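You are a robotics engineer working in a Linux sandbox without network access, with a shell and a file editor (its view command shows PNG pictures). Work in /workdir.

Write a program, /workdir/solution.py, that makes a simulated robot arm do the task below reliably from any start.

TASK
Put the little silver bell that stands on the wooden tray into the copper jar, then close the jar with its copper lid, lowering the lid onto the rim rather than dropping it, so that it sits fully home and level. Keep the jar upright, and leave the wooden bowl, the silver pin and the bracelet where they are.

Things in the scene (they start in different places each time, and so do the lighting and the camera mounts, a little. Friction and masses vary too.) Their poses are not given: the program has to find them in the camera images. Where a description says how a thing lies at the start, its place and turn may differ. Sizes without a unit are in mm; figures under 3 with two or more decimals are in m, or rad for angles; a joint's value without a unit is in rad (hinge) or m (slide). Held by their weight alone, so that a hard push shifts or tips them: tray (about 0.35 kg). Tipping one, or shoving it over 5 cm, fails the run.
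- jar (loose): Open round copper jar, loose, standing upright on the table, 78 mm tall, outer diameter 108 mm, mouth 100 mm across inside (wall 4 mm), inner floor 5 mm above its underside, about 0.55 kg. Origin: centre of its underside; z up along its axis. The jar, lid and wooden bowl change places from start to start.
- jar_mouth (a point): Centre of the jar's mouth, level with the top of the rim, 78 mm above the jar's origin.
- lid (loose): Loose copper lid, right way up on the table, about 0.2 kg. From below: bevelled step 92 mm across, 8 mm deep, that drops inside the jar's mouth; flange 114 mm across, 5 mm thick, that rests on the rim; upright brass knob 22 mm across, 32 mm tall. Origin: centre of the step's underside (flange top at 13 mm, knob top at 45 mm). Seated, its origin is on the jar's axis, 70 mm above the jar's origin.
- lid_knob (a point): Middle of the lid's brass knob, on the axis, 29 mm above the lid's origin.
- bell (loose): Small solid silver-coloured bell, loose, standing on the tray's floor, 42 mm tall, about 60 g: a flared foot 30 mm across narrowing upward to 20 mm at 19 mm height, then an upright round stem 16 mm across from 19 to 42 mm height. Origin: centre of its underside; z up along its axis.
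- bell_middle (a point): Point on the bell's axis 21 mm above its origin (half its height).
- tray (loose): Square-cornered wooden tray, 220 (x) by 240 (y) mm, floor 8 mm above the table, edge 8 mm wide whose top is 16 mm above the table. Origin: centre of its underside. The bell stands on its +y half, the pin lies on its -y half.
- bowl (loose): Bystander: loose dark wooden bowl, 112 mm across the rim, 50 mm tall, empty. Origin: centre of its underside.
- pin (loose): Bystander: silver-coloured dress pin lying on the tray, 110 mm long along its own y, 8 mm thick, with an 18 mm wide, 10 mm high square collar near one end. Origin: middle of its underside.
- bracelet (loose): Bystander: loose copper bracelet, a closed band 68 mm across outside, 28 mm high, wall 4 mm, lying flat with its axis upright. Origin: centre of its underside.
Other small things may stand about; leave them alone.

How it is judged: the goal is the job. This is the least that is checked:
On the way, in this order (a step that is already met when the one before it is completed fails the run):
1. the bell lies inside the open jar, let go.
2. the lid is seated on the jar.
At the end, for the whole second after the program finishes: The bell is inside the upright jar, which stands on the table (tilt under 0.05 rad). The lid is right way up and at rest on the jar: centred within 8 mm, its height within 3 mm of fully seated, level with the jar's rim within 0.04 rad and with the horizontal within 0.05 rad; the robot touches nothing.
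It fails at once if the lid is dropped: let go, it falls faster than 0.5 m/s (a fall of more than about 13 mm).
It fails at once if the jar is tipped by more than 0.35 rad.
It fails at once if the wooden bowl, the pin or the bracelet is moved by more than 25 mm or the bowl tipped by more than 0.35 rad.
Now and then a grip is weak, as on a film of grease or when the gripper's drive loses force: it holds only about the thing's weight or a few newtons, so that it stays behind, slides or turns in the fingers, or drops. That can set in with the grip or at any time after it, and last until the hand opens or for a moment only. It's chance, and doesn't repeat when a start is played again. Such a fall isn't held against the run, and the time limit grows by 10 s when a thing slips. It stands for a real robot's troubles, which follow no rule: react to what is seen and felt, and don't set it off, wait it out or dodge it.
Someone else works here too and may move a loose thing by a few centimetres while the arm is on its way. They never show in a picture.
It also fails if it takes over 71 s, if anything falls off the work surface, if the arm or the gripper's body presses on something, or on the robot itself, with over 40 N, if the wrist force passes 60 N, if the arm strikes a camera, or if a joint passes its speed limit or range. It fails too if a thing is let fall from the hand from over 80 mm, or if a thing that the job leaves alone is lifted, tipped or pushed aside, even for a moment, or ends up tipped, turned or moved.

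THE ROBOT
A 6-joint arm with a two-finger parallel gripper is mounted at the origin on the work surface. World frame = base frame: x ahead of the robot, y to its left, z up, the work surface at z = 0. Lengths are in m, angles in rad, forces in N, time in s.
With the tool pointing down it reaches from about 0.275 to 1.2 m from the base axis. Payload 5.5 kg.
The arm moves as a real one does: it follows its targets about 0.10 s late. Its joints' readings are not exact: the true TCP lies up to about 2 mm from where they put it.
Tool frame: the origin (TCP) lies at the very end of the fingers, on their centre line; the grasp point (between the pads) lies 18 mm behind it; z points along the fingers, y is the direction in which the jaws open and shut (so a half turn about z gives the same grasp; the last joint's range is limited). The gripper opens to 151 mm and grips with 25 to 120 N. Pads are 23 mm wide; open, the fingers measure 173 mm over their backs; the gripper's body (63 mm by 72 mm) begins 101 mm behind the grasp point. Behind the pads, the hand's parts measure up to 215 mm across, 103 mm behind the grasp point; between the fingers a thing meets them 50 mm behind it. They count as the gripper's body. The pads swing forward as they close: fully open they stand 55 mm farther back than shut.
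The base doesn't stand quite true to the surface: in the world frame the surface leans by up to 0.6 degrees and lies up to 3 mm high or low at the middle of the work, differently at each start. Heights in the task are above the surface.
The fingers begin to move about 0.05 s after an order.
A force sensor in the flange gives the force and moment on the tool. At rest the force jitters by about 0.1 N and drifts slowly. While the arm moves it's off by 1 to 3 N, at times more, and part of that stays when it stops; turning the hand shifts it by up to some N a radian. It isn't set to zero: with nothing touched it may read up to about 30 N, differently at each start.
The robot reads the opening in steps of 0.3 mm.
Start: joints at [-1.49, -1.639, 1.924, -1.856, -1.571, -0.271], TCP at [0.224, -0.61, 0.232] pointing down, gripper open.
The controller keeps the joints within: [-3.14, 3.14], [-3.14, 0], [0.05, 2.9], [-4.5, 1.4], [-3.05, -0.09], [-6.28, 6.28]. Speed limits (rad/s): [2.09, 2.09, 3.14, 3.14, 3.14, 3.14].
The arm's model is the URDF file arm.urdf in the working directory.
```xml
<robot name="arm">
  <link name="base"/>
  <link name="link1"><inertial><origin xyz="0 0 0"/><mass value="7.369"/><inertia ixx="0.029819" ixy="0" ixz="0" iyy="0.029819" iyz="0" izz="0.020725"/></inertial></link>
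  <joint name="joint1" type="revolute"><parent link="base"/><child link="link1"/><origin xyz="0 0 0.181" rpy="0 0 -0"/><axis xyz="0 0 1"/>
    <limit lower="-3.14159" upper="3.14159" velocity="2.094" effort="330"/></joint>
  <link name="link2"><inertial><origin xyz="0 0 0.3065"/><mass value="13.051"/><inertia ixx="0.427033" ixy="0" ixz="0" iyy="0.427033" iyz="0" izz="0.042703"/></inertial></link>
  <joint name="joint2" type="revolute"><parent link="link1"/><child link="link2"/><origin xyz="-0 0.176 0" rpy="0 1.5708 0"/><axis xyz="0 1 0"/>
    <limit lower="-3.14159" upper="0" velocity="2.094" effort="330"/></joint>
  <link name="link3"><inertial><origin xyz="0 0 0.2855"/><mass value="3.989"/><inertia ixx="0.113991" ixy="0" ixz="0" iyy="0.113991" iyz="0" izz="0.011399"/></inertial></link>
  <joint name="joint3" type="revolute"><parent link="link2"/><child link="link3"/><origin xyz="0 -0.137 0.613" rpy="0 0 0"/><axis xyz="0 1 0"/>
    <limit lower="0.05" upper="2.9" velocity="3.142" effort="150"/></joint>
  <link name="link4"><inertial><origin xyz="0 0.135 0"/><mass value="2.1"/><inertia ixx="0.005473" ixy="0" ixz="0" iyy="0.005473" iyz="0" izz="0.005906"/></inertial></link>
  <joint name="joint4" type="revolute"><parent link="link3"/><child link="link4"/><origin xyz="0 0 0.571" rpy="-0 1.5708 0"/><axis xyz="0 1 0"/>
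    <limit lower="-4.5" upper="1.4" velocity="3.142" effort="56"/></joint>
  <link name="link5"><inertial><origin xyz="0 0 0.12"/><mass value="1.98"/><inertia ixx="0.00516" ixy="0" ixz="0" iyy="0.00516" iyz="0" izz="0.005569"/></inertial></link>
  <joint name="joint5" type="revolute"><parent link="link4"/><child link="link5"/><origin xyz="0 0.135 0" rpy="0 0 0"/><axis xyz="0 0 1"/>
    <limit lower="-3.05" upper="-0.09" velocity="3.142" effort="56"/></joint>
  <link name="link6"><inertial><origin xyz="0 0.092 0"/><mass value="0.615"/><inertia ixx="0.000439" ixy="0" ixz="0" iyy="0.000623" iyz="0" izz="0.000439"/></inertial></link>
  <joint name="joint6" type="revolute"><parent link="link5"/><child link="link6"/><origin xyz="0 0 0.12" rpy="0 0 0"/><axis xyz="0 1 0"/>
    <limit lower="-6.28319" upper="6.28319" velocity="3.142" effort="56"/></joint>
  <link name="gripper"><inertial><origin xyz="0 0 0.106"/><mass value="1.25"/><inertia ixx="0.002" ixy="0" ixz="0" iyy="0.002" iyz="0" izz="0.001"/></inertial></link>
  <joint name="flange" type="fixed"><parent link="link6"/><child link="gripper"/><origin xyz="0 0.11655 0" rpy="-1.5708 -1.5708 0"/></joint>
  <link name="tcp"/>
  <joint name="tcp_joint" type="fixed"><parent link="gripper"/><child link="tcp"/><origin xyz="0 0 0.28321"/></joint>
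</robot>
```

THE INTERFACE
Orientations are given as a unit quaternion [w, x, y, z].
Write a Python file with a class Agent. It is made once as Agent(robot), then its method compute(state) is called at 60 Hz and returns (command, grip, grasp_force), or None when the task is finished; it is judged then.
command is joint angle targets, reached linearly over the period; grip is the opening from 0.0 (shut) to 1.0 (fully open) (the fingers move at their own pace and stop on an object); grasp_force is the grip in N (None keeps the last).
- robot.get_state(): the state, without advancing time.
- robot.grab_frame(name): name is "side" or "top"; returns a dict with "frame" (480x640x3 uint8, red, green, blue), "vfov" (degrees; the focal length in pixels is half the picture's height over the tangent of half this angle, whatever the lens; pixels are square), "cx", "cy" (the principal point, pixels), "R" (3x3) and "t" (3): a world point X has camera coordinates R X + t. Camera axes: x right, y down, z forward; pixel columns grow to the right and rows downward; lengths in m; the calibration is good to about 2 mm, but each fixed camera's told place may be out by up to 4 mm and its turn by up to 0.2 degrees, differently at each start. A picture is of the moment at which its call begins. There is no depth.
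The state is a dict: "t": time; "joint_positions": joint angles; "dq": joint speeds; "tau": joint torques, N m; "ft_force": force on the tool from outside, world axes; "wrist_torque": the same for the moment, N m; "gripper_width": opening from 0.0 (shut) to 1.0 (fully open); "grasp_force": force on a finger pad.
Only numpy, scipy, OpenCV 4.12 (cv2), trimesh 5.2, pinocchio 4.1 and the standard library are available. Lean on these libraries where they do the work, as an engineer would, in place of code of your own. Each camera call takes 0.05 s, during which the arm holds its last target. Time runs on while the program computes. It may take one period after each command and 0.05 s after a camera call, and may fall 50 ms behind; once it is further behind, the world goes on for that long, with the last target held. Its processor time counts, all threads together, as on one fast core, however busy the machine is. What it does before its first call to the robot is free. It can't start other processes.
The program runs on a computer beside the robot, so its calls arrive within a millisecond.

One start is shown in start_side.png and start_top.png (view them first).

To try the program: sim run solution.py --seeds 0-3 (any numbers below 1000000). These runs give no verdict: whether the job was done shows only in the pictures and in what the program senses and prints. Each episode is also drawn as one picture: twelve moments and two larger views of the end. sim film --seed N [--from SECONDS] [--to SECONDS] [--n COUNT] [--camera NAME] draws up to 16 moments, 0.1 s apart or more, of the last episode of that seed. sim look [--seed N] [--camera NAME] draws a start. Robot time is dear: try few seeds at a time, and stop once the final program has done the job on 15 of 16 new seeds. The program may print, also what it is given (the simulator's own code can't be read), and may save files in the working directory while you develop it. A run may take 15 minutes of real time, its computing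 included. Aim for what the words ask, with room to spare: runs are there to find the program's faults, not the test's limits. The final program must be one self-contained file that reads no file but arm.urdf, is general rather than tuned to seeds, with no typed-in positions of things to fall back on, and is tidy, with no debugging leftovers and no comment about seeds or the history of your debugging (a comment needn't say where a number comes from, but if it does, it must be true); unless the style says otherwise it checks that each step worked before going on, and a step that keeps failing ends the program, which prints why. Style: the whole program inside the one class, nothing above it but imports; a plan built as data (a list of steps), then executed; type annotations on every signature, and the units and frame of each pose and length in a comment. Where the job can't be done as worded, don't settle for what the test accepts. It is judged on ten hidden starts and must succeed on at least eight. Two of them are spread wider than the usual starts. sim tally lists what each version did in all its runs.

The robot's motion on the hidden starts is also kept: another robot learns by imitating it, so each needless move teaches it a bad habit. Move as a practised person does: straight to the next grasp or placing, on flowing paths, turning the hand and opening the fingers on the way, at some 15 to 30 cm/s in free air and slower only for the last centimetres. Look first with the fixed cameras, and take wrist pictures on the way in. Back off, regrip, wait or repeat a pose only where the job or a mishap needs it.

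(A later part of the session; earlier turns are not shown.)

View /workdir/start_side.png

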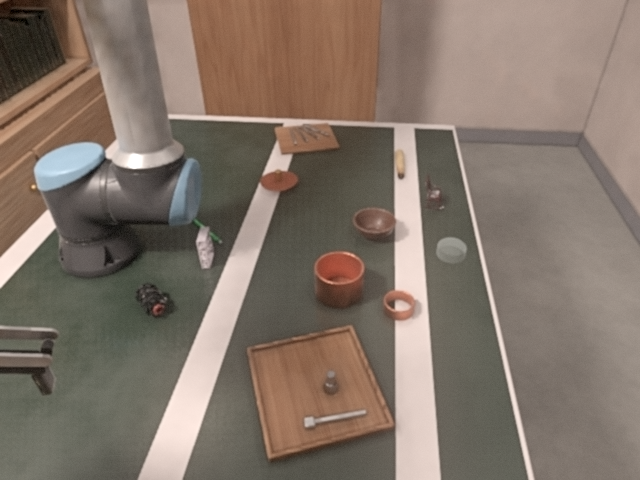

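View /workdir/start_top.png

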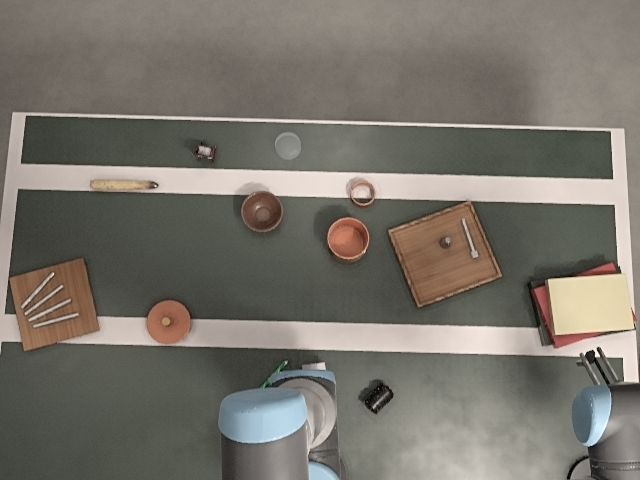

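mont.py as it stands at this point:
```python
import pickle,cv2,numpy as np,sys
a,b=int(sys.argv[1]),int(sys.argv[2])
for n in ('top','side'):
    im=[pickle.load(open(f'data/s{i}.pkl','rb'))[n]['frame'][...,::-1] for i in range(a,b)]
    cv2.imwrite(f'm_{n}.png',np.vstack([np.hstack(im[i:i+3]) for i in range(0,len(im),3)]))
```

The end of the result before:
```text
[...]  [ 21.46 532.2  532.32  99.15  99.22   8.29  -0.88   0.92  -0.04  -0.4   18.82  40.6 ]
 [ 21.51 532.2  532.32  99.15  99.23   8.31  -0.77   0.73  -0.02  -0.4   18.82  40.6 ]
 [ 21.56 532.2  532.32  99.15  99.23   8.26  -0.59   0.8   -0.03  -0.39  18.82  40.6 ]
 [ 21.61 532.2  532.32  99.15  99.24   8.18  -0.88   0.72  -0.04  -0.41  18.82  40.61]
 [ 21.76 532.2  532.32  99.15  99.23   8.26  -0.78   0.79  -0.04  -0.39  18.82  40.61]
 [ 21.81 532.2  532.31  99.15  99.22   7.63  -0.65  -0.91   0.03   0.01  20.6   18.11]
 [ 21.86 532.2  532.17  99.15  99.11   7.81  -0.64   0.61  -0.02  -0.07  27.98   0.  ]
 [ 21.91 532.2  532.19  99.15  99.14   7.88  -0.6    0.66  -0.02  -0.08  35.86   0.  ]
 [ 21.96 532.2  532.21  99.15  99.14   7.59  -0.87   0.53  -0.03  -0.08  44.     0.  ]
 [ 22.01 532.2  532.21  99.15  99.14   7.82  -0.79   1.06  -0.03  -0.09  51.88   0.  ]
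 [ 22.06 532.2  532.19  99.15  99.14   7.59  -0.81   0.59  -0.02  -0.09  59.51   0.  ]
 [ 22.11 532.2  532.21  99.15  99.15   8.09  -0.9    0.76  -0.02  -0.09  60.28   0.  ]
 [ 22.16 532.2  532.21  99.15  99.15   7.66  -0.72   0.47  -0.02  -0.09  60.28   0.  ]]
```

```bash
cd /workdir; cat > solution.py <<'E'
from __future__ import annotations

from collections import Counter, deque
from typing import Any, Callable, Generator, Iterator, NamedTuple, Sequence

import cv2
import numpy as np
import pinocchio as pin
from scipy.interpolate import BSpline
from scipy.optimize import least_squares, linear_sum_assignment, minimize
from scipy.spatial.transform import Rotation


class Agent:
    """Puts the bell into the jar, then closes the jar with its lid.

    Things are found by fitting their known outlines to the pictures of the two fixed cameras.
    The jaws are held across the side camera's line of sight, so that it can check each target
    once more on the way in. Things are set down by touch.

    Units are m, rad, s and N. Positions, directions and rotations are in the world (base) frame
    unless a comment says otherwise; a thing's position is that of its origin; px are pixels.
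    """

    class Fault(Exception):
        """A step did not have the result it should."""

    class Step(NamedTuple):
        action: Callable[[str], Iterator[None]]
        thing: str

    class Part(NamedTuple):
        """A convex piece of an outline. Signs: +1 more inside, -1 less inside, 0 either."""
        rings: tuple[tuple[float, float], ...]  # (radius, height), m, the thing's frame
        redness: int
        brightness: int
        samples: int

    class Load(NamedTuple):
        """How a thing is handled."""
        height: float   # m, its top, in its own frame
        radius: float   # m
        hold: float     # m, height of the TCP when gripping, in its own frame
        open: float     # m, opening on the way to it
        release: float  # m, opening that lets it go
        force: float    # N
        rest: float     # m, height of its origin when in place, in the jar's frame
        creep: float    # m, the last stretch down, gone by feel

    class View(NamedTuple):
        camera: str
        lens: np.ndarray   # 3x3 intrinsic matrix, px
        turn: np.ndarray   # 3x3, world to camera, as told
        place: np.ndarray  # m, world, as told
        image: np.ndarray  # redness and brightness of each pixel
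        edges: np.ndarray  # their slopes along the columns, then along the rows

    UP = np.array([0.0, 0.0, 1.0])
    SHAPES = {
        "jar": (Part(((0.054, 0.0), (0.054, 0.078)), 1, 0, 36),
                Part(((0.055, 0.078),), 0, 1, 28),
                Part(((0.049, 0.078),), 0, -1, 28)),
        "lid": (Part(((0.057, 0.008), (0.057, 0.013)), 1, 0, 64),
                Part(((0.011, 0.045),), -1, 0, 16)),
        "bowl": (Part(((0.025, 0.0), (0.056, 0.050)), 1, 0, 36),
                 Part(((0.057, 0.050),), 0, 1, 28),
                 Part(((0.051, 0.050),), 0, -1, 28)),
        "bell": (Part(((0.015, 0.0), (0.015, 0.003), (0.010, 0.019)), -1, 0, 24),
                 Part(((0.008, 0.019), (0.008, 0.042)), -1, 0, 18),
                 Part(((0.008, 0.042),), -1, 0, 18)),
    }
    FINGERTIP = Part((), -1, -1, 32)
    LOADS = {
        "bell": Load(0.042, 0.015, 0.025, 0.050, 0.021, 35.0, 0.005, 0.007),
        "lid": Load(0.045, 0.057, 0.021, 0.052, 0.045, 50.0, 0.070, 0.011),
    }
    JAR_HEIGHT, JAR_RADIUS = 0.078, 0.054    # m
    BOWL_HEIGHT, BOWL_RADIUS = 0.050, 0.056  # m
    TRAY_FLOOR = 0.008    # m above the surface
    BELL_STEM = 0.031     # m, middle of the stem, in the bell's frame
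    FULL_OPENING = 0.151  # m
    FINGER_LINK = 0.080   # m, radius of the arc on which the pads swing
    TOOL_LENGTH = 0.283   # m, flange to TCP
    PERIOD = 1 / 60       # s
    SPEED = 0.28          # m/s in free air
    CREEP_SPEED = 0.016   # m/s towards a contact
    ACCELERATION = 0.9    # m/s^2
    LOOK_GAP = 0.028      # m left between the hand or its load and the target at the last look
    MOVED = 0.006         # m: a thing seen farther than this from its place has been moved
    SEAT_GAP = 0.004      # m: a lid that stops higher than this stands on the rim
    SEEN = 0.25           # least outline score that counts as a sighting
    TOUCH_FORCE = 2.5     # N
    BUMP_FORCE = 14.0     # N
    ATTEMPTS = 4

    def __init__(self, robot: Any) -> None:
        cv2.setNumThreads(1)
        self.robot = robot
        self.model = pin.buildModelFromUrdf("arm.urdf")
        self.data = self.model.createData()
        self.tcp_frame = self.model.getFrameId("tcp")

        self.state: dict[str, Any] = {}
        self.wrenches: deque[np.ndarray] = deque(maxlen=6)  # latest readings, N and N m, world
        self.tare = np.zeros(6)           # reading with nothing touched, N and N m, world
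        self.joints = np.zeros(6)         # commanded, rad
        self.position = np.zeros(3)       # commanded TCP position, m, world
        self.velocity = np.zeros(3)       # commanded TCP velocity, m/s, world
        self.rotation = np.eye(3)         # commanded, tool to world
        self.upright = np.eye(3)          # tool to world, pointing down, in the working turn
        self.opening = self.FULL_OPENING  # commanded, m
        self.force = self.LOADS["bell"].force

        self.first_views: list[Agent.View] = []
        self.sightings: list[tuple[Agent.View, str, np.ndarray]] = []  # origins, px
        self.camera_errors = {"top": np.zeros(6), "side": np.zeros(6)}  # m, then rad, world
        self.surface = np.zeros(3)               # z = a x + b y + c, m, world
        self.places: dict[str, np.ndarray] = {}  # m, world
        self.axes = {thing: self.UP for thing in self.SHAPES}  # each thing's own z, world
        self.held: str | None = None
        self.hang = np.zeros(3)  # from the TCP to the middle of the load's underside, m, world
        self.hand_sighted = False

        handling = (self._reach, self._grip, self._carry, self._set_down, self._release)
        self.plan = [self.Step(self._survey, "scene"),
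                     *(self.Step(action, "bell") for action in handling),
                     *(self.Step(action, "lid") for action in handling),
                     self.Step(self._withdraw, "lid")]
        self.program = self._execute()

    def compute(self, state: dict[str, Any]) -> tuple[np.ndarray, float, float] | None:
        self.state = state
        self.wrenches.append(np.r_[state["ft_force"], state["wrist_torque"]])
        try:
            next(self.program)
        except StopIteration:
            return None
        target = pin.SE3(self.rotation, self.position)
        for _ in range(2):
            error = pin.log(self._pose(self.joints).actInv(target)).vector
            jacobian = pin.computeFrameJacobian(self.model, self.data, self.joints, self.tcp_frame)
            self.joints = self.joints + np.linalg.solve(jacobian, error)
        return self.joints, self.opening / self.FULL_OPENING, self.force

    # ---- The plan and its steps. Each yields once per control period. ----

    def _execute(self) -> Iterator[None]:
        """Runs the plan. After a fault it recovers and takes the plan up where it applies."""
        failures: Counter[Agent.Step] = Counter()
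        queue = deque(self.plan)
        while queue:
            step = queue.popleft()
            try:
                yield from step.action(step.thing)
            except self.Fault as fault:
                failures[step] += 1
                name = f"{step.action.__name__.strip('_')} {step.thing}"
                print(f"{self.state['t']:.1f} s, {name}: {fault}")
                if failures[step] >= self.ATTEMPTS:
                    print(f"Giving up: '{name}' failed {self.ATTEMPTS} times.")
                    return
                queue.appendleft(self.Step(self._recover, step.thing)
                                 if step.thing in self.LOADS else step)
            else:
                if step.action == self._recover:
                    queue = deque(self.plan[self.plan.index(self._next_step(step.thing)):])
        print("Done: the bell is in the jar and the lid is seated.")

    def _next_step(self, thing: str) -> Agent.Step:
        """The step of the plan that fits the state in which a recovery found the thing."""
        if self.held:
            return self.Step(self._carry, thing)
        if not self._is_home(thing):
            return self.Step(self._reach, thing)
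        return self.Step(self._reach if thing == "bell" else self._withdraw, "lid")

    def _survey(self, _: str) -> Iterator[None]:
        """Finds the things with both cameras and chooses the hand's working turn."""
        self.joints = np.array(self.state["joint_positions"])
        pose = self._pose(self.joints)
        self.position, self.rotation = pose.translation.copy(), pose.rotation.copy()
        self.tare = self._wrench()
        top, side = self.first_views = [self._look("top"), self._look("side")]
        found = self._find_round_things(top, side)
        found["bell"] = self._find_bell(top, side, [places[0] for places in found.values()])
        self.places = {thing: places[0] for thing, places in found.items()}
        self.sightings = [(view, thing, self._project(view, place))
                          for thing, places in found.items()
                          for view, place in zip(self.first_views, places)]
        self._calibrate()
        self.upright = self._hand_turn(np.cross(self.places["jar"] - side.place, self.UP), self.UP)
        yield

    def _reach(self, thing: str) -> Iterator[None]:
        """Brings the open fingers around the thing, checking its place on the way in."""
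        load = self.LOADS[thing]
        goal, turn = self._grasp_pose(thing)
        gate = load.height - load.hold + self.LOOK_GAP  # m before the goal
        yield from self._glide(self._arch(goal, gate, -turn[:, 2]), turn, load.open, leave=gate)
        view = self._look("side")
        if not self._is_lying(thing):
            self._track(view, thing)
        goal, turn = self._grasp_pose(thing)
        if self._is_lying(thing):
            yield from self._glide([goal + load.creep * self.UP], end_speed=self.CREEP_SPEED)
            yield from self._touch(goal[2] - 0.015)
            yield from self._glide([self.position + (self._swing(load.open) + 0.002) * self.UP])
        else:
            yield from self._glide(self._swerve(goal, gate, -turn[:, 2]))

    def _grip(self, thing: str) -> Iterator[None]:
        """Closes the fingers and checks that they hold something, and firmly."""
        load = self.LOADS[thing]
        yield from self._pause(0.05)
        if not self.hand_sighted:
            self._sight_hand()
        self.tare = self._wrench()
        self.opening, self.force = 0.0, load.force
        deadline = self.state["t"] + 1.0
        while self.state["grasp_force"] < 0.7 * load.force:
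            if self.state["t"] > deadline:
                raise self.Fault("the grip does not tighten")
            yield
        yield from self._pause(0.05)
        if not 0.006 < self._width() < 0.032:
            raise self.Fault(f"the fingers closed to {1000 * self._width():.0f} mm")
        self.held = thing
        self.hang = -(0.002 if self._is_lying(thing) else load.hold) * self.UP

    def _carry(self, thing: str) -> Iterator[None]:
        """Takes the load to just above its place, checking the jar on the way in."""
        load = self.LOADS[thing]
        gate = self.JAR_HEIGHT + self.LOOK_GAP - load.rest - load.creep  # m before the goal
        route = self._arch(self._home(thing) + load.creep * self.UP, gate, self.UP)
        yield from self._glide(route, self.upright, end_speed=self.CREEP_SPEED, leave=gate)
        self._check_aim()
        route = self._swerve(self._home(thing) + load.creep * self.UP, gate, self.UP)
        yield from self._glide(route, end_speed=self.CREEP_SPEED)

    def _set_down(self, thing: str) -> Iterator[None]:
        """Lowers the load until it rests. If the rim stops it, eases it away from the contact."""
        for _ in range(5):
            yield from self._touch(self._home(thing)[2] - 0.015)
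            allowed = self.SEAT_GAP if thing == "lid" else 0.02  # m above its place
            if self.position[2] - self._home(thing)[2] < allowed:
                return
            away = yield from self._feel_away()
            if self._check_aim():
                raise self.Fault("the jar has moved")
            if self.position[2] - self._home(thing)[2] < allowed:
                return
            lifted = self.position + 0.003 * self.UP
            yield from self._glide([lifted, lifted + 0.004 * away])
            yield from self._pause(0.2)
        raise self.Fault("it does not go into the jar's mouth")

    def _release(self, thing: str) -> Iterator[None]:
        """Lets go, with no wider an opening than there is room for."""
        self.held = None
        self.places[thing], self.axes[thing] = self.position + self.hang, self.UP
        self.opening = max(self.LOADS[thing].release, self._width() + 0.008)
        free = min(self.opening - 0.001, self._width() + 0.010)  # m
        deadline = self.state["t"] + 1.0
        while self._width() < free:
            if self.state["t"] > deadline:
                raise self.Fault("the fingers do not open")
            yield

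    def _withdraw(self, thing: str) -> Iterator[None]:
        """Lifts the hand clear and checks in the picture that the lid sits on the jar."""
        yield from self._rise_to(self.places[thing][2] + self.LOADS[thing].height + 0.03)
        view = self._look("side")
        self.places[thing], score = self._fit(view, thing, self.places[thing], 0.02)
        self.places["jar"], _ = self._fit(view, "jar", self.places["jar"], 0.02,
                                          self._cover(view, "jar"))
        if score < self.SEEN or not self._is_home(thing):
            raise self.Fault("the lid does not sit on the jar")

    def _recover(self, thing: str) -> Iterator[None]:
        """Gets the hand clear after a fault and finds the thing again, unless it is still held."""
        load = self.LOADS[thing]
        spot = self._tcp()  # m, world: where the trouble began
        if self._width() < 0.004:
            self.held = None
        yield from self._glide([self.position + self._braking()], guarded=False)
        if self.held:
            yield from self._rise_to(self.position[2] + 0.01)
            return
        jar = self.places["jar"]
        in_jar = (thing == "bell" and np.linalg.norm((spot - jar)[:2]) < 0.015
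                  and spot[2] - load.hold < jar[2] + self.JAR_HEIGHT)
        self.opening = load.release if in_jar else load.open
        if in_jar:
            self.places[thing] = jar + load.rest * self.UP
            return
        yield from self._pause(0.15)
        yield from self._rise_to(self.places[thing][2] + load.height + self.LOOK_GAP + 0.005)
        yield from self._pause(0.2)
        if self._stayed_behind(thing, spot):
            return
        yield from self._glide(self._way_aside(spot))
        yield from self._pause(0.2)
        self._search(thing, spot)
        for _ in range(8):
            before = self.places[thing]
            yield from self._pause(0.1)
            views = [self._look("top"), self._look("side")]
            score = self._refine_pose(views, thing)
            if score < self.SEEN:
                self._search(thing, spot)
            elif np.linalg.norm(self.places[thing] - before) < 0.003:
                return
        raise self.Fault(f"the {thing} does not come to rest")

    # ---- Where to go ----

    def _is_lying(self, thing: str) -> bool:
        return bool(thing == "bell" and self.axes[thing][2] < 0.6)

    def _is_home(self, thing: str) -> bool:
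        """Whether the thing, as last seen, is where the job wants it."""
        offset = self.places[thing] - self.places["jar"] - self.LOADS[thing].rest * self.UP
        if thing == "bell":
            return bool(np.linalg.norm(offset[:2]) < self.JAR_RADIUS)
        return bool(np.linalg.norm(offset[:2]) < 0.007 and abs(offset[2]) < 1.5 * self.SEAT_GAP
                    and np.linalg.norm(self.axes[thing][:2]) < 0.05)

    def _home(self, thing: str) -> np.ndarray:
        """The TCP position (m, world) at which the load rests in its place."""
        return self.places["jar"] + self.LOADS[thing].rest * self.UP - self.hang

    def _hand_turn(self, jaws: np.ndarray, axis: np.ndarray) -> np.ndarray:
        """The nearer rotation (tool to world) that points down `axis` and opens along `jaws`."""
        jaws = jaws - (jaws @ axis) * axis
        jaws = jaws / np.copysign(np.linalg.norm(jaws), jaws @ self.rotation[:, 1])
        return np.column_stack([np.cross(axis, jaws), jaws, -axis])

    def _grasp_pose(self, thing: str) -> tuple[np.ndarray, np.ndarray]:
        """TCP position (m, world) and rotation (tool to world) for taking the stem or knob."""
        place, axis = self.places[thing], self.axes[thing]
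        if self._is_lying(thing):
            under_stem = place + self.BELL_STEM * axis - 0.010 * self.UP
            return under_stem, self._hand_turn(np.cross(axis, self.UP), self.UP)
        return place + self.LOADS[thing].hold * axis, self._hand_turn(self.upright[:, 1], axis)

    def _arch(self, goal: np.ndarray, gate: float, axis: np.ndarray) -> list[np.ndarray]:
        """Control points (m, world) of the lowest arch to `goal` that clears the other things.

        Its last `gate` metres come down along `axis`.
        """
        start, entry = self.position, goal + gate * axis
        radius = max(self.LOADS[self.held].radius if self.held else 0.0, 0.035)  # m
        below = -self.hang[2] if self.held else 0.0  # m under the TCP
        obstacles = [(self.places["jar"], self.JAR_RADIUS, self.JAR_HEIGHT),
                     (self.places["bowl"], self.BOWL_RADIUS, self.BOWL_HEIGHT)]
        if self.held == "bell":
            obstacles.append((self.places["lid"], 0.011, self.LOADS["lid"].height))
        span = np.linalg.norm((entry - start)[:2])
        high = start[2] > entry[2] + 0.06
        for lift in np.arange(0.01, 0.13, 0.005):
            top = max(entry[2] + min(0.02, span), start[2] + min(lift, span))
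            over_goal = np.r_[entry[:2], start[2] - 0.03 if high else top]
            route = [over_goal, entry, goal]
            if not high:
                route = [start + min(lift, span) * 0.8 * self.UP, np.r_[start[:2], top], *route]
            path = self._curve(route)
            underway = np.minimum(np.linalg.norm((path - start)[:, :2], axis=1),
                                  np.linalg.norm((path - goal)[:, :2], axis=1)) > 0.003
            if not any(np.any(underway & (path[:, 2] - below < place[2] + height + 0.012)
                              & (np.linalg.norm((path - place)[:, :2], axis=1)
                                 < min(size + radius + 0.015, self._room(place, size, start, goal))))
                       for place, size, height in obstacles):
                break
        return route

    @staticmethod
    def _room(place: np.ndarray, size: float, start: np.ndarray, goal: np.ndarray) -> float:
        """The berth (m) that a path can give a thing of radius `size` that stands by its ends."""
        gaps = [np.linalg.norm((end - place)[:2]) for end in (start, goal)]
        return min([gap - 0.003 for gap in gaps if gap > size], default=np.inf)

    def _swerve(self, goal: np.ndarray, gate: float, axis: np.ndarray) -> list[np.ndarray]:
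        """Control points (m, world) that bend the approach under way onto a corrected goal."""
        bend = self.position + self._braking()
        return [bend, goal + ((bend - goal) @ axis - 0.002) * axis,
                goal + max(gate - self.LOOK_GAP, 0.002) * axis, goal]

    def _braking(self) -> np.ndarray:
        """The way (m, world) that a quick stop takes."""
        return self.velocity * np.linalg.norm(self.velocity) / (3 * self.ACCELERATION)

    def _way_aside(self, spot: np.ndarray) -> list[np.ndarray]:
        """Control points (m, world) to where the arm no longer hides `spot` from above."""
        height = max(0.17, self.position[2])  # m, of the TCP
        camera = self.first_views[0].place
        hidden = pin.exp3(-0.3 / np.linalg.norm(spot[:2]) * self.UP) @ spot
        wrist = height + self.TOOL_LENGTH + 0.12  # m, height of the wrist joints
        aside = (hidden + (camera - hidden) * wrist / camera[2])[:2]
        aside *= max(1.0, 0.38 / np.linalg.norm(aside))
        return [np.r_[self.position[:2], max(height - 0.04, self.position[2])],
                np.r_[self.position[:2], height], np.r_[aside, height]]

    # ---- Moving and feeling ----

    def _pose(self, joints: np.ndarray) -> pin.SE3:
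        """The tool's pose (m, tool to world) at the joint angles (rad)."""
        pin.framesForwardKinematics(self.model, self.data, joints)
        return self.data.oMf[self.tcp_frame].copy()

    def _tcp(self) -> np.ndarray:
        """The measured TCP position, m, world."""
        return self._pose(np.asarray(self.state["joint_positions"])).translation.copy()

    def _width(self) -> float:
        """The measured opening, m."""
        return self.state["gripper_width"] * self.FULL_OPENING

    def _wrench(self) -> np.ndarray:
        """The smoothed force and moment at the flange, N and N m, world."""
        return np.mean(self.wrenches, axis=0)

    def _swing(self, opening: float) -> float:
        """How far (m) the fingertips stand behind the TCP at an opening (m)."""
        return self.FINGER_LINK - np.sqrt(self.FINGER_LINK ** 2 - (opening / 2) ** 2)

    def _curve(self, route: Sequence[np.ndarray]) -> np.ndarray:
        """Points (m, world) on the spline from the commanded position by the control points."""
        points = np.array([self.position, *route])
        degree = min(2, len(route))
        knots = np.r_[[0] * degree, np.linspace(0, 1, len(points) - degree + 1), [1] * degree]
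        path = BSpline(knots, points, degree)(np.linspace(0, 1, 300))
        return path[np.r_[True, np.linalg.norm(np.diff(path, axis=0), axis=1) > 1e-7]]

    def _timing(self, path: np.ndarray, top_speed: float, end_speed: float,
                leave: float) -> tuple[np.ndarray, np.ndarray]:
        """For each point of a path, the time (s) at which it is passed and the way (m) left."""
        steps = np.diff(path, axis=0)
        lengths = np.linalg.norm(steps, axis=1)
        left = np.r_[np.cumsum(lengths[::-1])[::-1], 0.0]
        bend = np.linalg.norm(np.diff(steps / lengths[:, None], axis=0), axis=1) / lengths[1:]
        limit = np.r_[np.linalg.norm(self.velocity),
                      np.sqrt(1.5 * self.ACCELERATION / (bend + 1e-6)), end_speed]
        limit = np.minimum(limit, np.minimum(top_speed, 0.02 + 4.5 * left))
        limit[left < leave] = np.minimum(limit[left < leave], 0.15)
        ramp = 2 * self.ACCELERATION * left
        speeding_up = np.minimum.accumulate(limit ** 2 + ramp) - ramp
        slowing_down = np.minimum.accumulate((limit ** 2 - ramp)[::-1])[::-1] + ramp
        speed = np.sqrt(np.maximum(np.minimum(speeding_up, slowing_down), 1e-8))
        return np.r_[0.0, np.cumsum(2 * lengths / (speed[1:] + speed[:-1]))], left

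    def _glide(self, route: Sequence[np.ndarray], turn: np.ndarray | None = None,
               opening: float | None = None, end_speed: float = 0.0, leave: float = 0.0,
               guarded: bool = True) -> Iterator[None]:
        """Follows control points (m, world), taking on a turn and an opening (m) on the way.

        Hands over, still moving, when `leave` metres are left.
        """
        path = self._curve(route)
        if len(path) < 3:
            return
        first = self.rotation
        twist = np.zeros(3) if turn is None else pin.log3(first.T @ turn)  # rad, tool frame
        times, left = self._timing(path, self.SPEED, end_speed, leave)
        duration = max(np.interp(-leave, -left, times), self.PERIOD)
        tick = self.PERIOD / max(1.0, np.linalg.norm(twist) / 1.1 / duration)
        for now in np.arange(1, np.ceil(duration / tick) + 1) * tick:
            position = np.array([np.interp(now, times, column) for column in path.T])
            self.position, self.velocity = position, (position - self.position) / self.PERIOD
            share = min(now / duration, 1.0)
            self.rotation = first @ pin.exp3(twist * share ** 2 * (3 - 2 * share))
            if opening is not None and not self._hand_in_jar():
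                self.opening = opening
            yield
            self._check_grip()
            if guarded and np.linalg.norm((self.wrenches[-1] - self.tare)[:3]) > self.BUMP_FORCE \
                    and (self.wrenches[-1] - self.tare)[:3] @ self.velocity < 0:
                self._halt()
                raise self.Fault("the hand met something")
        if not leave and not end_speed:
            self.velocity = np.zeros(3)

    def _rise_to(self, height: float) -> Iterator[None]:
        """Goes straight up to a height (m, world), unless the TCP is above it already."""
        yield from self._glide([np.r_[self.position[:2], max(height, self.position[2])]])

    def _touch(self, lowest: float) -> Iterator[None]:
        """Creeps down until something pushes back, at most to the height `lowest` (m, world)."""
        self.tare = self._wrench()
        self.velocity = -self.CREEP_SPEED * self.UP
        while min(self.wrenches[-1][2], self.wrenches[-2][2] + 1.5) < self.tare[2] + self.TOUCH_FORCE:
            if self.position[2] < lowest:
                raise self.Fault("nothing to be felt underneath")
            self.position = self.position + self.velocity * self.PERIOD
            yield
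            self._check_grip()
        self._halt()

    def _feel_away(self) -> Generator[None, None, np.ndarray]:
        """Presses lightly; returns the level direction (world) from the contact to the load's axis."""
        self.position = self.position - 0.0003 * self.UP
        yield from self._pause(0.3)
        force, moment = np.split(self._wrench() - self.tare, 2)
        moment = moment + np.cross(self.TOOL_LENGTH * self.UP - self.hang, force)
        away = np.cross(moment, self.UP)
        return away / np.linalg.norm(away)

    def _halt(self) -> None:
        self.position, self.velocity = self._tcp(), np.zeros(3)

    def _pause(self, seconds: float) -> Iterator[None]:
        for _ in range(round(seconds / self.PERIOD)):
            yield

    def _check_grip(self) -> None:
        if self.held and self._width() < 0.004:
            raise self.Fault(f"the {self.held} slipped out of the fingers")

    def _hand_in_jar(self) -> bool:
        offset = self.position - self.places["jar"]
        return bool(np.linalg.norm(offset[:2]) < self.JAR_RADIUS and offset[2] < self.JAR_HEIGHT)

    # ---- Pictures and outlines ----

    def _look(self, camera: str) -> Agent.View:
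        self.state = self.robot.get_state()
        shot = self.robot.grab_frame(camera)
        focal = len(shot["frame"]) / 2 / np.tan(np.radians(shot["vfov"]) / 2)  # px
        lens = np.array([[focal, 0, shot["cx"]], [0, focal, shot["cy"]], [0, 0, 1]])
        mix = np.array([[0.98, -1.02, -0.02], [1 / 3, 1 / 3, 1 / 3]])
        image = cv2.GaussianBlur(cv2.transform(shot["frame"].astype(np.float32), mix), (0, 0), 0.7)
        edges = cv2.merge([cv2.Sobel(image, -1, 1, 0, scale=1 / 8),
                           cv2.Sobel(image, -1, 0, 1, scale=1 / 8)])
        turn = np.array(shot["R"])
        return self.View(camera, lens, turn, -turn.T @ shot["t"], image, edges)

    def _camera(self, view: Agent.View) -> tuple[np.ndarray, np.ndarray]:
        """The corrected camera: the matrix from world directions to px, and its place (m, world)."""
        error = self.camera_errors[view.camera]
        return view.lens @ view.turn @ pin.exp3(error[3:]), view.place + error[:3]

    def _project(self, view: Agent.View, points: np.ndarray) -> np.ndarray:
        """The pixels of points (m, world)."""
        matrix, place = self._camera(view)
        rays = (points - place) @ matrix.T
        return rays[..., :2] / rays[..., 2:]

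    def _unproject(self, view: Agent.View, pixel: np.ndarray, height: float) -> np.ndarray:
        """The point (m, world) at a height (m, world) that a pixel shows."""
        matrix, place = self._camera(view)
        ray = np.linalg.solve(matrix, np.r_[pixel, 1.0])
        return place + ray * (height - place[2]) / ray[2]

    def _solids(self, thing: str, place: np.ndarray,
                axis: np.ndarray) -> list[tuple[Agent.Part, np.ndarray]]:
        """The parts of a thing in a pose, each with the points (m, world) that span it."""
        across = np.cross(axis, np.eye(3)[np.argmin(abs(axis))])
        across /= np.linalg.norm(across)
        angles = np.linspace(0, 2 * np.pi, 40, endpoint=False)[:, None]
        circle = np.cos(angles) * across + np.sin(angles) * np.cross(axis, across)
        return [(part, np.vstack([place + radius * circle + height * axis
                                  for radius, height in part.rings]))
                for part in self.SHAPES[thing]]

    def _finger_boxes(self, half_width: float, inner: float, outer: float, near: float,
                      far: float) -> list[np.ndarray]:
        """Corners (m, world) of a box on each finger.

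        The bounds are in m along the tool's axes: either way from the centre line, outward from
        the pad's face, and back from the fingertip.
        """
        pose = self._pose(np.asarray(self.state["joint_positions"]))
        width = min(self._width(), self.FULL_OPENING)
        return [np.array([[x, side * (width / 2 + y), -self._swing(width) - z]
                          for x in (-half_width, half_width) for y in (inner, outer)
                          for z in (near, far)]) @ pose.rotation.T + pose.translation
                for side in (-1, 1)]

    def _hull(self, view: Agent.View, points: np.ndarray) -> np.ndarray:
        """The convex outline (px) of points (m, world)."""
        return cv2.convexHull(self._project(view, points).astype(np.float32))[:, 0]

    def _cover(self, view: Agent.View, thing: str) -> np.ndarray:
        """A mask of the pixels in which the fingers, the lid or the jar may hide a thing."""
        solids = (self._finger_boxes(0.012, 0.0, 0.011, 0.0, 0.045)
                  + self._finger_boxes(0.018, 0.0, 0.033, 0.040, 0.120))
        if thing != "bell":
            other = "lid" if thing == "jar" else "jar"
            lid, jar = self.places["lid"], self.places["jar"]
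            lid_in_front = (lid[2] > jar[2] + self.JAR_HEIGHT / 2
                            or np.linalg.norm(lid - view.place) < np.linalg.norm(jar - view.place))
            if lid_in_front == (other == "lid"):
                solids.append(self._solids(other, self.places[other], self.UP)[0][1])
        mask = np.zeros(view.image.shape[:2], np.uint8)
        for points in solids:
            cv2.fillConvexPoly(mask, np.round(self._hull(view, points)).astype(np.int32), 1)
        return cv2.dilate(mask, np.ones((5, 5), np.uint8))

    def _score(self, view: Agent.View, solids: Sequence[tuple[Agent.Part, np.ndarray]],
               shifts: np.ndarray, cover: np.ndarray | None = None,
               any_ground: bool = False) -> np.ndarray:
        """How well (up to 1) the picture's edges follow the solids, for each shift (m, world).

        With `any_ground` the thing may be either redder or less red than what is behind it.
        """
        rows = []
        for part, points in solids:
            hull = self._hull(view, points)
            hull = np.vstack([hull, hull[:1]])
            way = np.r_[0, np.cumsum(np.linalg.norm(np.diff(hull, axis=0), axis=1))]
            at = (np.arange(-1, part.samples + 1) * way[-1] / part.samples) % way[-1]
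            pixels = np.interp(at, way, hull[:, 0] + 1j * hull[:, 1])
            inward = 1j * (pixels[2:] - pixels[:-2])
            inward /= abs(inward)
            rows.append(np.broadcast_arrays(pixels[1:-1].real, pixels[1:-1].imag, inward.real,
                                            inward.imag, part.redness, part.brightness))
        u, v, across, down, red_sign, bright_sign = np.hstack(rows).astype(np.float32)
        middle = solids[0][1].mean(axis=0)
        moves = (self._project(view, middle + shifts) - self._project(view, middle)).astype(np.float32)
        u, v = u + moves[:, :1], v + moves[:, 1:]
        edges = cv2.remap(view.edges, u, v, cv2.INTER_CUBIC if len(u) < 100 else cv2.INTER_LINEAR)
        red = edges[..., 0] * across + edges[..., 2] * down
        bright = edges[..., 1] * across + edges[..., 3] * down
        red = np.where((red_sign == 0) | any_ground, abs(red), red_sign * red)
        bright = np.where(bright_sign == 0, abs(bright), bright_sign * bright)
        red_share = np.where(red_sign == 0, 0.2, 0.55).astype(np.float32)
        match = red_share * red / (abs(red) + 5) + (1 - red_share) * bright / (abs(bright) + 10)
        if cover is None:
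            return match.mean(axis=1)
        visible = cv2.remap(cover, u, v, cv2.INTER_NEAREST) == 0
        if len(u) < 100:
            visible = np.broadcast_to(visible.all(axis=0), visible.shape)
        return (match * visible).sum(axis=1) / np.maximum(visible.sum(axis=1), 0.4 * u.shape[1])

    @staticmethod
    def _grid(reach: float, pitch: float, directions: np.ndarray) -> np.ndarray:
        """Shifts (m, world) up to `reach` (m) either way along two directions."""
        steps = np.arange(-round(reach / pitch), round(reach / pitch) + 1) * pitch
        return np.stack(np.meshgrid(steps, steps), axis=-1).reshape(-1, 2) @ directions

    def _align(self, view: Agent.View, solids: Sequence[tuple[Agent.Part, np.ndarray]],
               reach: float, directions: np.ndarray, cover: np.ndarray | None = None,
               any_ground: bool = False) -> tuple[np.ndarray, float]:
        """The shift (m, world) along two directions that fits the solids best, and its score."""
        best = np.zeros(3)
        for span, pitch in ((reach, 0.0025), (0.0024, 0.0006)):
            shifts = best + self._grid(span, pitch, directions)
            scores = self._score(view, solids, shifts, cover, any_ground)
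            best = shifts[scores.argmax()]
        return best, float(scores.max())

    def _fit(self, view: Agent.View, thing: str, near: np.ndarray, reach: float,
             cover: np.ndarray | None = None, any_ground: bool = False) -> tuple[np.ndarray, float]:
        """The thing's best place (m, world) level with `near` and within `reach` (m); its score."""
        shift, score = self._align(view, self._solids(thing, near, self.axes[thing]), reach,
                                   np.eye(3)[:2], cover, any_ground)
        return near + shift, score

    @staticmethod
    def _peaks(strength: np.ndarray, spacing: int, count: int) -> np.ndarray:
        """Column and row of the strongest local maxima."""
        highest = cv2.dilate(strength, np.ones((spacing, spacing), np.uint8))
        rows, columns = np.nonzero((strength == highest) & (strength > 0))
        return np.c_[columns, rows][np.argsort(-strength[rows, columns])[:count]]

    # ---- Finding things ----

    def _sight(self, top: Agent.View, side: Agent.View, thing: str,
               near: np.ndarray) -> tuple[float, list[np.ndarray]]:
        """The score of a thing near a place, and where (m, world) each camera puts it."""
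        from_top, top_score = self._fit(top, thing, near, 0.0125)
        from_side, side_score = self._fit(side, thing, from_top, 0.0225)
        return (top_score + side_score) / 2, [from_top, from_side]

    def _find_round_things(self, top: Agent.View, side: Agent.View) -> dict[str, list[np.ndarray]]:
        """Tells jar, lid and bowl apart among the circles of their size in the top picture."""
        rims = {"jar": self.JAR_HEIGHT, "lid": 0.013, "bowl": self.BOWL_HEIGHT}  # m, heights
        radius = top.lens[0, 0] * self.BOWL_RADIUS / top.place[2]  # px
        centres: list[np.ndarray] = []
        for picture in (40 * np.sqrt(np.maximum(top.image[..., 0], 0)), top.image[..., 1]):
            circles = cv2.HoughCircles(np.clip(picture, 0, 255).astype(np.uint8), cv2.HOUGH_GRADIENT,
                                       1, 1.5 * radius, param1=60, param2=12,
                                       minRadius=int(0.85 * radius), maxRadius=int(1.2 * radius))
            for circle in [] if circles is None else circles[0, :5]:
                if all(np.linalg.norm(circle[:2] - centre) > 3 for centre in centres):
                    centres.append(circle[:2])
        if len(centres) < len(rims):
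            raise self.Fault("the jar, the lid and the bowl are not all in sight")
        table = [[self._sight(top, side, thing, self._unproject(top, centre, rim) - rim * self.UP)
                  for centre in centres] for thing, rim in rims.items()]
        _, choice = linear_sum_assignment([[-score for score, _ in row] for row in table])
        found = {}
        for thing, row, column in zip(rims, table, choice):
            score, found[thing] = row[column]
            if score < self.SEEN and thing != "bowl":
                raise self.Fault(f"the {thing} is not in sight")
        return found

    def _find_bell(self, top: Agent.View, side: Agent.View,
                   others: Sequence[np.ndarray]) -> list[np.ndarray]:
        """Picks the bell among the grey spots on wood that lie clear of `others` (m, world)."""
        redness = cv2.GaussianBlur(top.image[..., 0], (0, 0), 1.2)
        lines = (np.ones((1, 17)), np.ones((17, 1)), np.eye(13), np.eye(13)[::-1])
        greyness = np.min([cv2.morphologyEx(redness, cv2.MORPH_BLACKHAT, line.astype(np.uint8))
                           for line in lines], axis=0)
        spots = [self._unproject(top, pixel, self.TRAY_FLOOR + self.BELL_STEM)
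                 - self.BELL_STEM * self.UP for pixel in self._peaks(greyness, 11, 16)]
        spots = [spot for spot in spots if np.linalg.norm(spot - others, axis=1).min() > 0.07]
        sights = [self._sight(top, side, "bell", spot) for spot in spots[:8]]
        scores = [score for score, _ in sights]
        if max(scores, default=0.0) < self.SEEN:
            raise self.Fault("the bell is not in sight")
        return sights[np.argmax(scores)][1]

    def _calibrate(self, hand: tuple[Agent.View, np.ndarray, np.ndarray] | None = None) -> None:
        """Finds the likeliest camera errors, surface and places, given the first sightings.

        `hand` adds a view, the TCP position (m, world) and the pixel at which that was seen.
        """
        things = list(self.places)
        guess = np.array([self.places[thing][:2] for thing in things])  # m, world
        middle = guess.mean(axis=0)
        camera_spread = np.repeat([0.002, 0.0018], 3)     # m, rad
        surface_spread = np.array([0.005, 0.005, 0.002])  # rad, rad, m

        def misfit(unknowns: np.ndarray) -> np.ndarray:
            top, side, surface, shifts = np.split(unknowns, [6, 12, 15])
            self.camera_errors = {"top": top * camera_spread, "side": side * camera_spread}
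            self.surface = surface * surface_spread
            self.surface[2] -= self.surface[:2] @ middle
            for thing, (x, y) in zip(things, guess + 0.005 * shifts.reshape(-1, 2)):
                height = self.surface @ (x, y, 1) + (self.TRAY_FLOOR if thing == "bell" else 0.0)
                self.places[thing] = np.array([x, y, height])
            errors = [(self._project(view, self.places[thing]) - pixel)
                      / (0.3 if thing in ("jar", "lid") else 0.6)
                      for view, thing, pixel in self.sightings]
            if hand:
                errors.append((self._project(hand[0], hand[1]) - hand[2]) / (0.4, 1.0))
            return np.concatenate([unknowns[:15], *errors])

        misfit(least_squares(misfit, np.zeros(15 + guess.size), loss="soft_l1", f_scale=2.0,
                             x_scale=10.0, max_nfev=5).x)

    def _sight_hand(self) -> None:
        """Ties the cameras to the arm by finding the dark fingertips in front of the tray."""
        self.hand_sighted = True
        view = self._look("side")
        tips = [(self.FINGERTIP, box) for box in self._finger_boxes(0.0115, 0.0, 0.010, 0.0, 0.030)]
        shift, score = self._align(view, tips, 0.0125, view.turn[:2])
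        if score > self.SEEN:
            bell = self.places["bell"]
            self._calibrate((view, self._tcp(), self._project(view, self._tcp() + shift)))
            self.places["bell"] = bell

    def _track(self, view: Agent.View, thing: str) -> bool:
        """Looks for a thing around its known place; notes and tells whether it has been moved."""
        place, score = self._fit(view, thing, self.places[thing], 0.07, self._cover(view, thing),
                                 any_ground=thing == "bell" and self.hand_sighted)
        if score < self.SEEN:
            return False
        moved = bool(np.linalg.norm(place - self.places[thing]) > self.MOVED)
        if moved:
            self.places[thing] = place
        return moved

    def _check_aim(self) -> bool:
        """Sees how the lid hangs, if it is held, and tells whether the jar has been moved."""
        view = self._look("side")
        if self.held == "lid":
            self.axes["lid"], self.places["lid"] = self.UP, self._tcp() + self.hang
            shift, score = self._align(view, self._solids("lid", self.places["lid"], self.UP)[:1],
                                       0.025, np.array([self.rotation[:, 1], self.UP]),
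                                       self._cover(view, "lid"))
            if score > self.SEEN:
                self.hang, self.places["lid"] = self.hang + shift, self.places["lid"] + shift
        return self._track(view, "jar")

    def _stayed_behind(self, thing: str, spot: np.ndarray) -> bool:
        """Whether a thing lost at `spot` (m, world) still stands where it was to be picked up."""
        known = self.places[thing]
        if (np.linalg.norm(spot - known) > 0.09 or self.axes[thing][2] < 0.99
                or known[2] > self.surface @ (*known[:2], 1) + 0.015):
            return False
        view = self._look("side")
        place, score = self._fit(view, thing, known, 0.0125, self._cover(view, thing))
        if score < 1.2 * self.SEEN or np.linalg.norm(place - known) > 0.01:
            return False
        self.places[thing] = place
        return True

    def _search(self, thing: str, spot: np.ndarray) -> None:
        """Finds a thing lost at `spot` (m, world), in any pose, among what is new in the pictures."""
        views = top, side = [self._look("top"), self._look("side")]
        self._track(top, "jar")
        news = top._replace(edges=np.where(abs(top.edges - self.first_views[0].edges)
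                                           > 0.5 * abs(top.edges), top.edges, 0))
        ground = np.r_[spot[:2], self.surface @ (*spot[:2], 1)]  # m, world
        headings = np.linspace(0, 2 * np.pi, 12, endpoint=False)
        tilts, heights = {"bell": ((1.74,), np.arange(0.0, 0.03, 0.005)),
                          "lid": ((0.2, 0.45, 0.7), np.arange(0.0, 0.09, 0.006))}[thing]
        axes = [self.UP] + [Rotation.from_euler("yz", (tilt, heading)).apply(self.UP)
                            for tilt in tilts for heading in headings]
        best = -np.inf
        for centre in self._new_spots(news, thing, ground):
            pixel = self._project(top, centre)
            judges = self._judges(views, thing, centre)
            shifts = np.vstack([self._unproject(top, pixel, centre[2] + height) - centre
                                + self._grid(0.009, 0.003, np.eye(3)[:2]) for height in heights])
            for axis in axes:
                origin = centre - 0.013 * axis
                solids = self._solids(thing, origin, axis)
                scores = np.mean([self._score(view, solids, shifts, any_ground=thing == "bell")
                                  for view in judges], axis=0)
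                shift = shifts[scores.argmax()]
                score = scores.max() + self._score(news, solids, shift[None], any_ground=True)[0] / 2
                if score > best:
                    best, found = score, (origin + shift, axis)
        if best < 1.5 * self.SEEN:
            raise self.Fault(f"the {thing} is not in sight")
        self.places[thing], self.axes[thing] = found
        self._refine_pose(views, thing)

    def _new_spots(self, news: Agent.View, thing: str, ground: np.ndarray) -> list[np.ndarray]:
        """Points (m, world) around `ground`, just above the surface, where the thing may be."""
        shifts = self._grid(0.24, 0.004, np.eye(3)[:2])
        side = round(np.sqrt(len(shifts)))
        scores = self._score(news, self._solids(thing, ground, self.UP)[:1], shifts,
                             any_ground=thing == "bell").reshape(side, side)
        peaks = self._peaks(cv2.GaussianBlur(scores, (0, 0), 1.0), 9, 5 if thing == "bell" else 2)
        return [ground + shifts[row * side + column] + 0.013 * self.UP for column, row in peaks]

    def _judges(self, views: Sequence[Agent.View], thing: str,
                place: np.ndarray) -> Sequence[Agent.View]:
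        """Of the top and side views, those that can show the thing at a place (m, world)."""
        walled_in = thing == "bell" and any(
            np.linalg.norm((place - self.places[vessel])[:2]) < self.JAR_RADIUS
            for vessel in ("jar", "bowl"))
        return views[:1] if walled_in else views

    def _refine_pose(self, views: Sequence[Agent.View], thing: str) -> float:
        """Improves the place and axis of a thing from both views; returns its score."""
        place, axis = self.places[thing], self.axes[thing]
        judges = self._judges(views, thing, place)

        def misfit(change: np.ndarray) -> float:
            self.places[thing] = place + 0.003 * change[:3]
            self.axes[thing] = pin.exp3(0.12 * change[3:]) @ axis
            solids = self._solids(thing, self.places[thing], self.axes[thing])
            return 0.001 * change @ change - np.mean(
                [self._score(view, solids, np.zeros((1, 3)), any_ground=thing == "bell")
                 for view in judges])

        simplex = np.vstack([np.zeros(6), np.eye(6)])
        return -misfit(minimize(misfit, simplex[0], method="Nelder-Mead",
                                options={"initial_simplex": simplex, "maxfev": 150}).x)
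E
cat > off.py <<'E'
import pickle,sys,time,numpy as np,glob
from solution import Agent
np.set_printoptions(precision=2,suppress=True,linewidth=220)
class R:
    def __init__(s,d): s.d=d
    def get_state(s): return s.d['st']
    def grab_frame(s,n): return s.d[n]
class A(Agent):
    def _sight(s,t,sd,k,n):
        r=super()._sight(t,sd,k,n); s.sc.setdefault(k,[]).append((r[0],r[1][0])); return r
res=[]
for i in range(len(glob.glob('data/s*.pkl'))):
    d=pickle.load(open(f'data/s{i}.pkl','rb')); a=A(R(d)); a.sc={}; t=time.process_time(); a.compute(d['st']); t=time.process_time()-t
    e=np.array([(a._unproject(v,px,a.places[k][2])-a.places[k])[:2]*1e3 for v,k,px in a.sightings]); res.append(e)
    s=''
    for k,l in a.sc.items():
        good=max(x for x,p in l if np.linalg.norm(p-a.places[k])<.03); bad=max([x for x,p in l if np.linalg.norm(p-a.places[k])>.03],default=0)
        s+=f' {k} {a.places[k][:2]} {good:.2f}/{bad:.2f}'
    print(i,f'{t:.2f}',s,'maxres %.1f'%abs(e).max())
res=np.array(res); print([(v.camera,k) for v,k,_ in a.sightings]); print(res.mean(0).T); print(res.std(0).T)
E
OMP_NUM_THREADS=1 python3 off.py
```

```text
0 0.10  jar [0.63 0.18] 0.58/0.33 lid [0.51 0.31] 0.67/0.41 bowl [0.44 0.06] 0.37/0.40 bell [ 0.44 -0.13] 0.53/0.37 maxres 2.7
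1 0.11  jar [0.57 0.32] 0.53/0.29 lid [0.69 0.05] 0.60/0.37 bowl [0.5  0.08] 0.46/0.49 bell [ 0.48 -0.33] 0.50/0.40 maxres 1.1
2 0.10  jar [0.68 0.23] 0.57/0.34 lid [ 0.51 -0.03] 0.69/0.45 bowl [0.45 0.3 ] 0.40/0.37 bell [ 0.5  -0.23] 0.47/0.40 maxres 1.4
3 0.10  jar [0.53 0.34] 0.55/0.32 lid [0.67 0.07] 0.65/0.39 bowl [0.43 0.66] 0.16/0.46 bell [ 0.56 -0.32] 0.43/0.39 maxres 9.4
4 0.08  jar [0.64 0.06] 0.49/0.33 lid [ 0.56 -0.05] 0.63/0.38 bowl [0.52 0.29] 0.41/0.37 bell [ 0.61 -0.27] 0.44/0.37 maxres 1.6
5 0.09  jar [ 0.42 -0.01] 0.55/0.33 lid [0.5  0.34] 0.67/0.41 bowl [0.61 0.13] 0.38/0.40 bell [ 0.66 -0.29] 0.44/0.38 maxres 1.4
6 0.09  jar [0.56 0.09] 0.51/0.30 lid [0.45 0.39] 0.60/0.34 bowl [0.69 0.19] 0.34/0.35 bell [ 0.44 -0.17] 0.47/0.41 maxres 1.2
7 0.09  jar [0.68 0.06] 0.47/0.31 lid [0.5 0.4] 0.56/0.37 bowl [0.48 0.07] 0.39/0.35 bell [ 0.33 -0.32] 0.46/0.40 maxres 1.4
8 0.10  jar [0.35 0.43] 0.40/0.35 lid [0.46 0.11] 0.61/0.36 bowl [0.66 0.13] 0.41/0.35 bell [ 0.5 -0.2] 0.43/0.38 maxres 1.7
9 0.09  jar [0.59 0.14] 0.55/0.31 lid [0.51 0.27] 0.58/0.39 bowl [0.41 0.09] 0.38/0.40 bell [ 0.44 -0.11] 0.52/0.37 maxres 1.4
10 0.10  jar [0.61 0.15] 0.48/0.36 lid [0.54 0.31] 0.53/0.33 bowl [0.49 0.01] 0.38/0.37 bell [ 0.36 -0.41] 0.49/0.44 maxres 7.8
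11 0.10  jar [0.6  0.26] 0.45/0.33 lid [0.54 0.07] 0.63/0.34 bowl [0.66 0.11] 0.34/0.36 bell [ 0.37 -0.25] 0.49/0.39 maxres 1.3
12 0.09  jar [0.68 0.13] 0.47/0.31 lid [0.46 0.26] 0.60/0.40 bowl [0.49 0.08] 0.38/0.37 bell [ 0.42 -0.21] 0.50/0.44 maxres 1.7
13 0.10  jar [0.64 0.23] 0.55/0.34 lid [0.56 0.35] 0.58/0.41 bowl [0.52 0.03] 0.43/0.40 bell [ 0.55 -0.28] 0.49/0.43 maxres 2.0
14 0.10  jar [0.53 0.25] 0.51/0.33 lid [0.63 0.03] 0.63/0.38 bowl [0.53 0.26] 0.46/0.40 bell [ 0.6  -0.35] 0.45/0.39 maxres 32.0
15 0.08  jar [0.44 0.24] 0.47/0.32 lid [ 0.58 -0.06] 0.62/0.38 bowl [0.64 0.16] 0.36/0.39 bell [ 0.46 -0.35] 0.48/0.38 maxres 3.5
16 0.08  jar [0.54 0.16] 0.49/0.33 lid [0.42 0.23] 0.57/0.36 bowl [0.46 0.03] 0.42/0.37 bell [ 0.62 -0.18] 0.48/0.38 maxres 1.6
17 0.07  jar [0.49 0.33] 0.51/0.30 lid [ 0.44 -0.08] 0.47/0.40 bowl [0.63 0.14] 0.47/0.39 bell [ 0.55 -0.31] 0.46/0.36 maxres 4.4
18 0.08  jar [0.4  0.36] 0.45/0.37 lid [0.51 0.08] 0.58/0.40 bowl [0.64 0.11] 0.40/0.34 bell [ 0.57 -0.18] 0.49/0.39 maxres 2.4
19 0.08  jar [0.47 0.36] 0.47/0.29 lid [0.61 0.07] 0.60/0.38 bowl [0.47 0.02] 0.37/0.37 bell [ 0.52 -0.17] 0.48/0.38 maxres 3.0
20 0.08  jar [0.42 0.39] 0.42/0.35 lid [ 0.52 -0.05] 0.64/0.38 bowl [0.6  0.15] 0.40/0.38 bell [ 0.47 -0.29] 0.40/0.38 maxres 0.9
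21 0.08  jar [0.42 0.13] 0.52/0.33 lid [0.54 0.28] 0.63/0.39 bowl [0.66 0.16] 0.36/0.45 bell [ 0.44 -0.26] 0.46/0.38 maxres 1.0
22 0.08  jar [0.58 0.03] 0.55/0.30 lid [0.56 0.37] 0.60/0.35 bowl [0.62 0.18] 0.40/0.41 bell [ 0.51 -0.21] 0.47/0.42 maxres 1.0
23 0.09  jar [0.56 0.27] 0.55/0.36 lid [0.56 0.08] 0.66/0.41 bowl [0.45 0.37] 0.34/0.42 bell [ 0.4  -0.34] 0.46/0.41 maxres 1.9
[('top', 'jar'), ('side', 'jar'), ('top', 'lid'), ('side', 'lid'), ('top', 'bowl'), ('side', 'bowl'), ('top', 'bell'), ('side', 'bell')]
[[ 0.12 -0.06 -0.08  0.06  0.33 -0.47 -0.79  0.73]
 [ 0.05  0.08 -0.16  0.61 -0.4   2.07  1.   -0.84]]
[[0.44 0.69 0.34 0.45 0.75 1.64 0.76 0.54]
 [0.2  1.29 0.25 0.81 0.68 6.83 1.11 0.93]]
```

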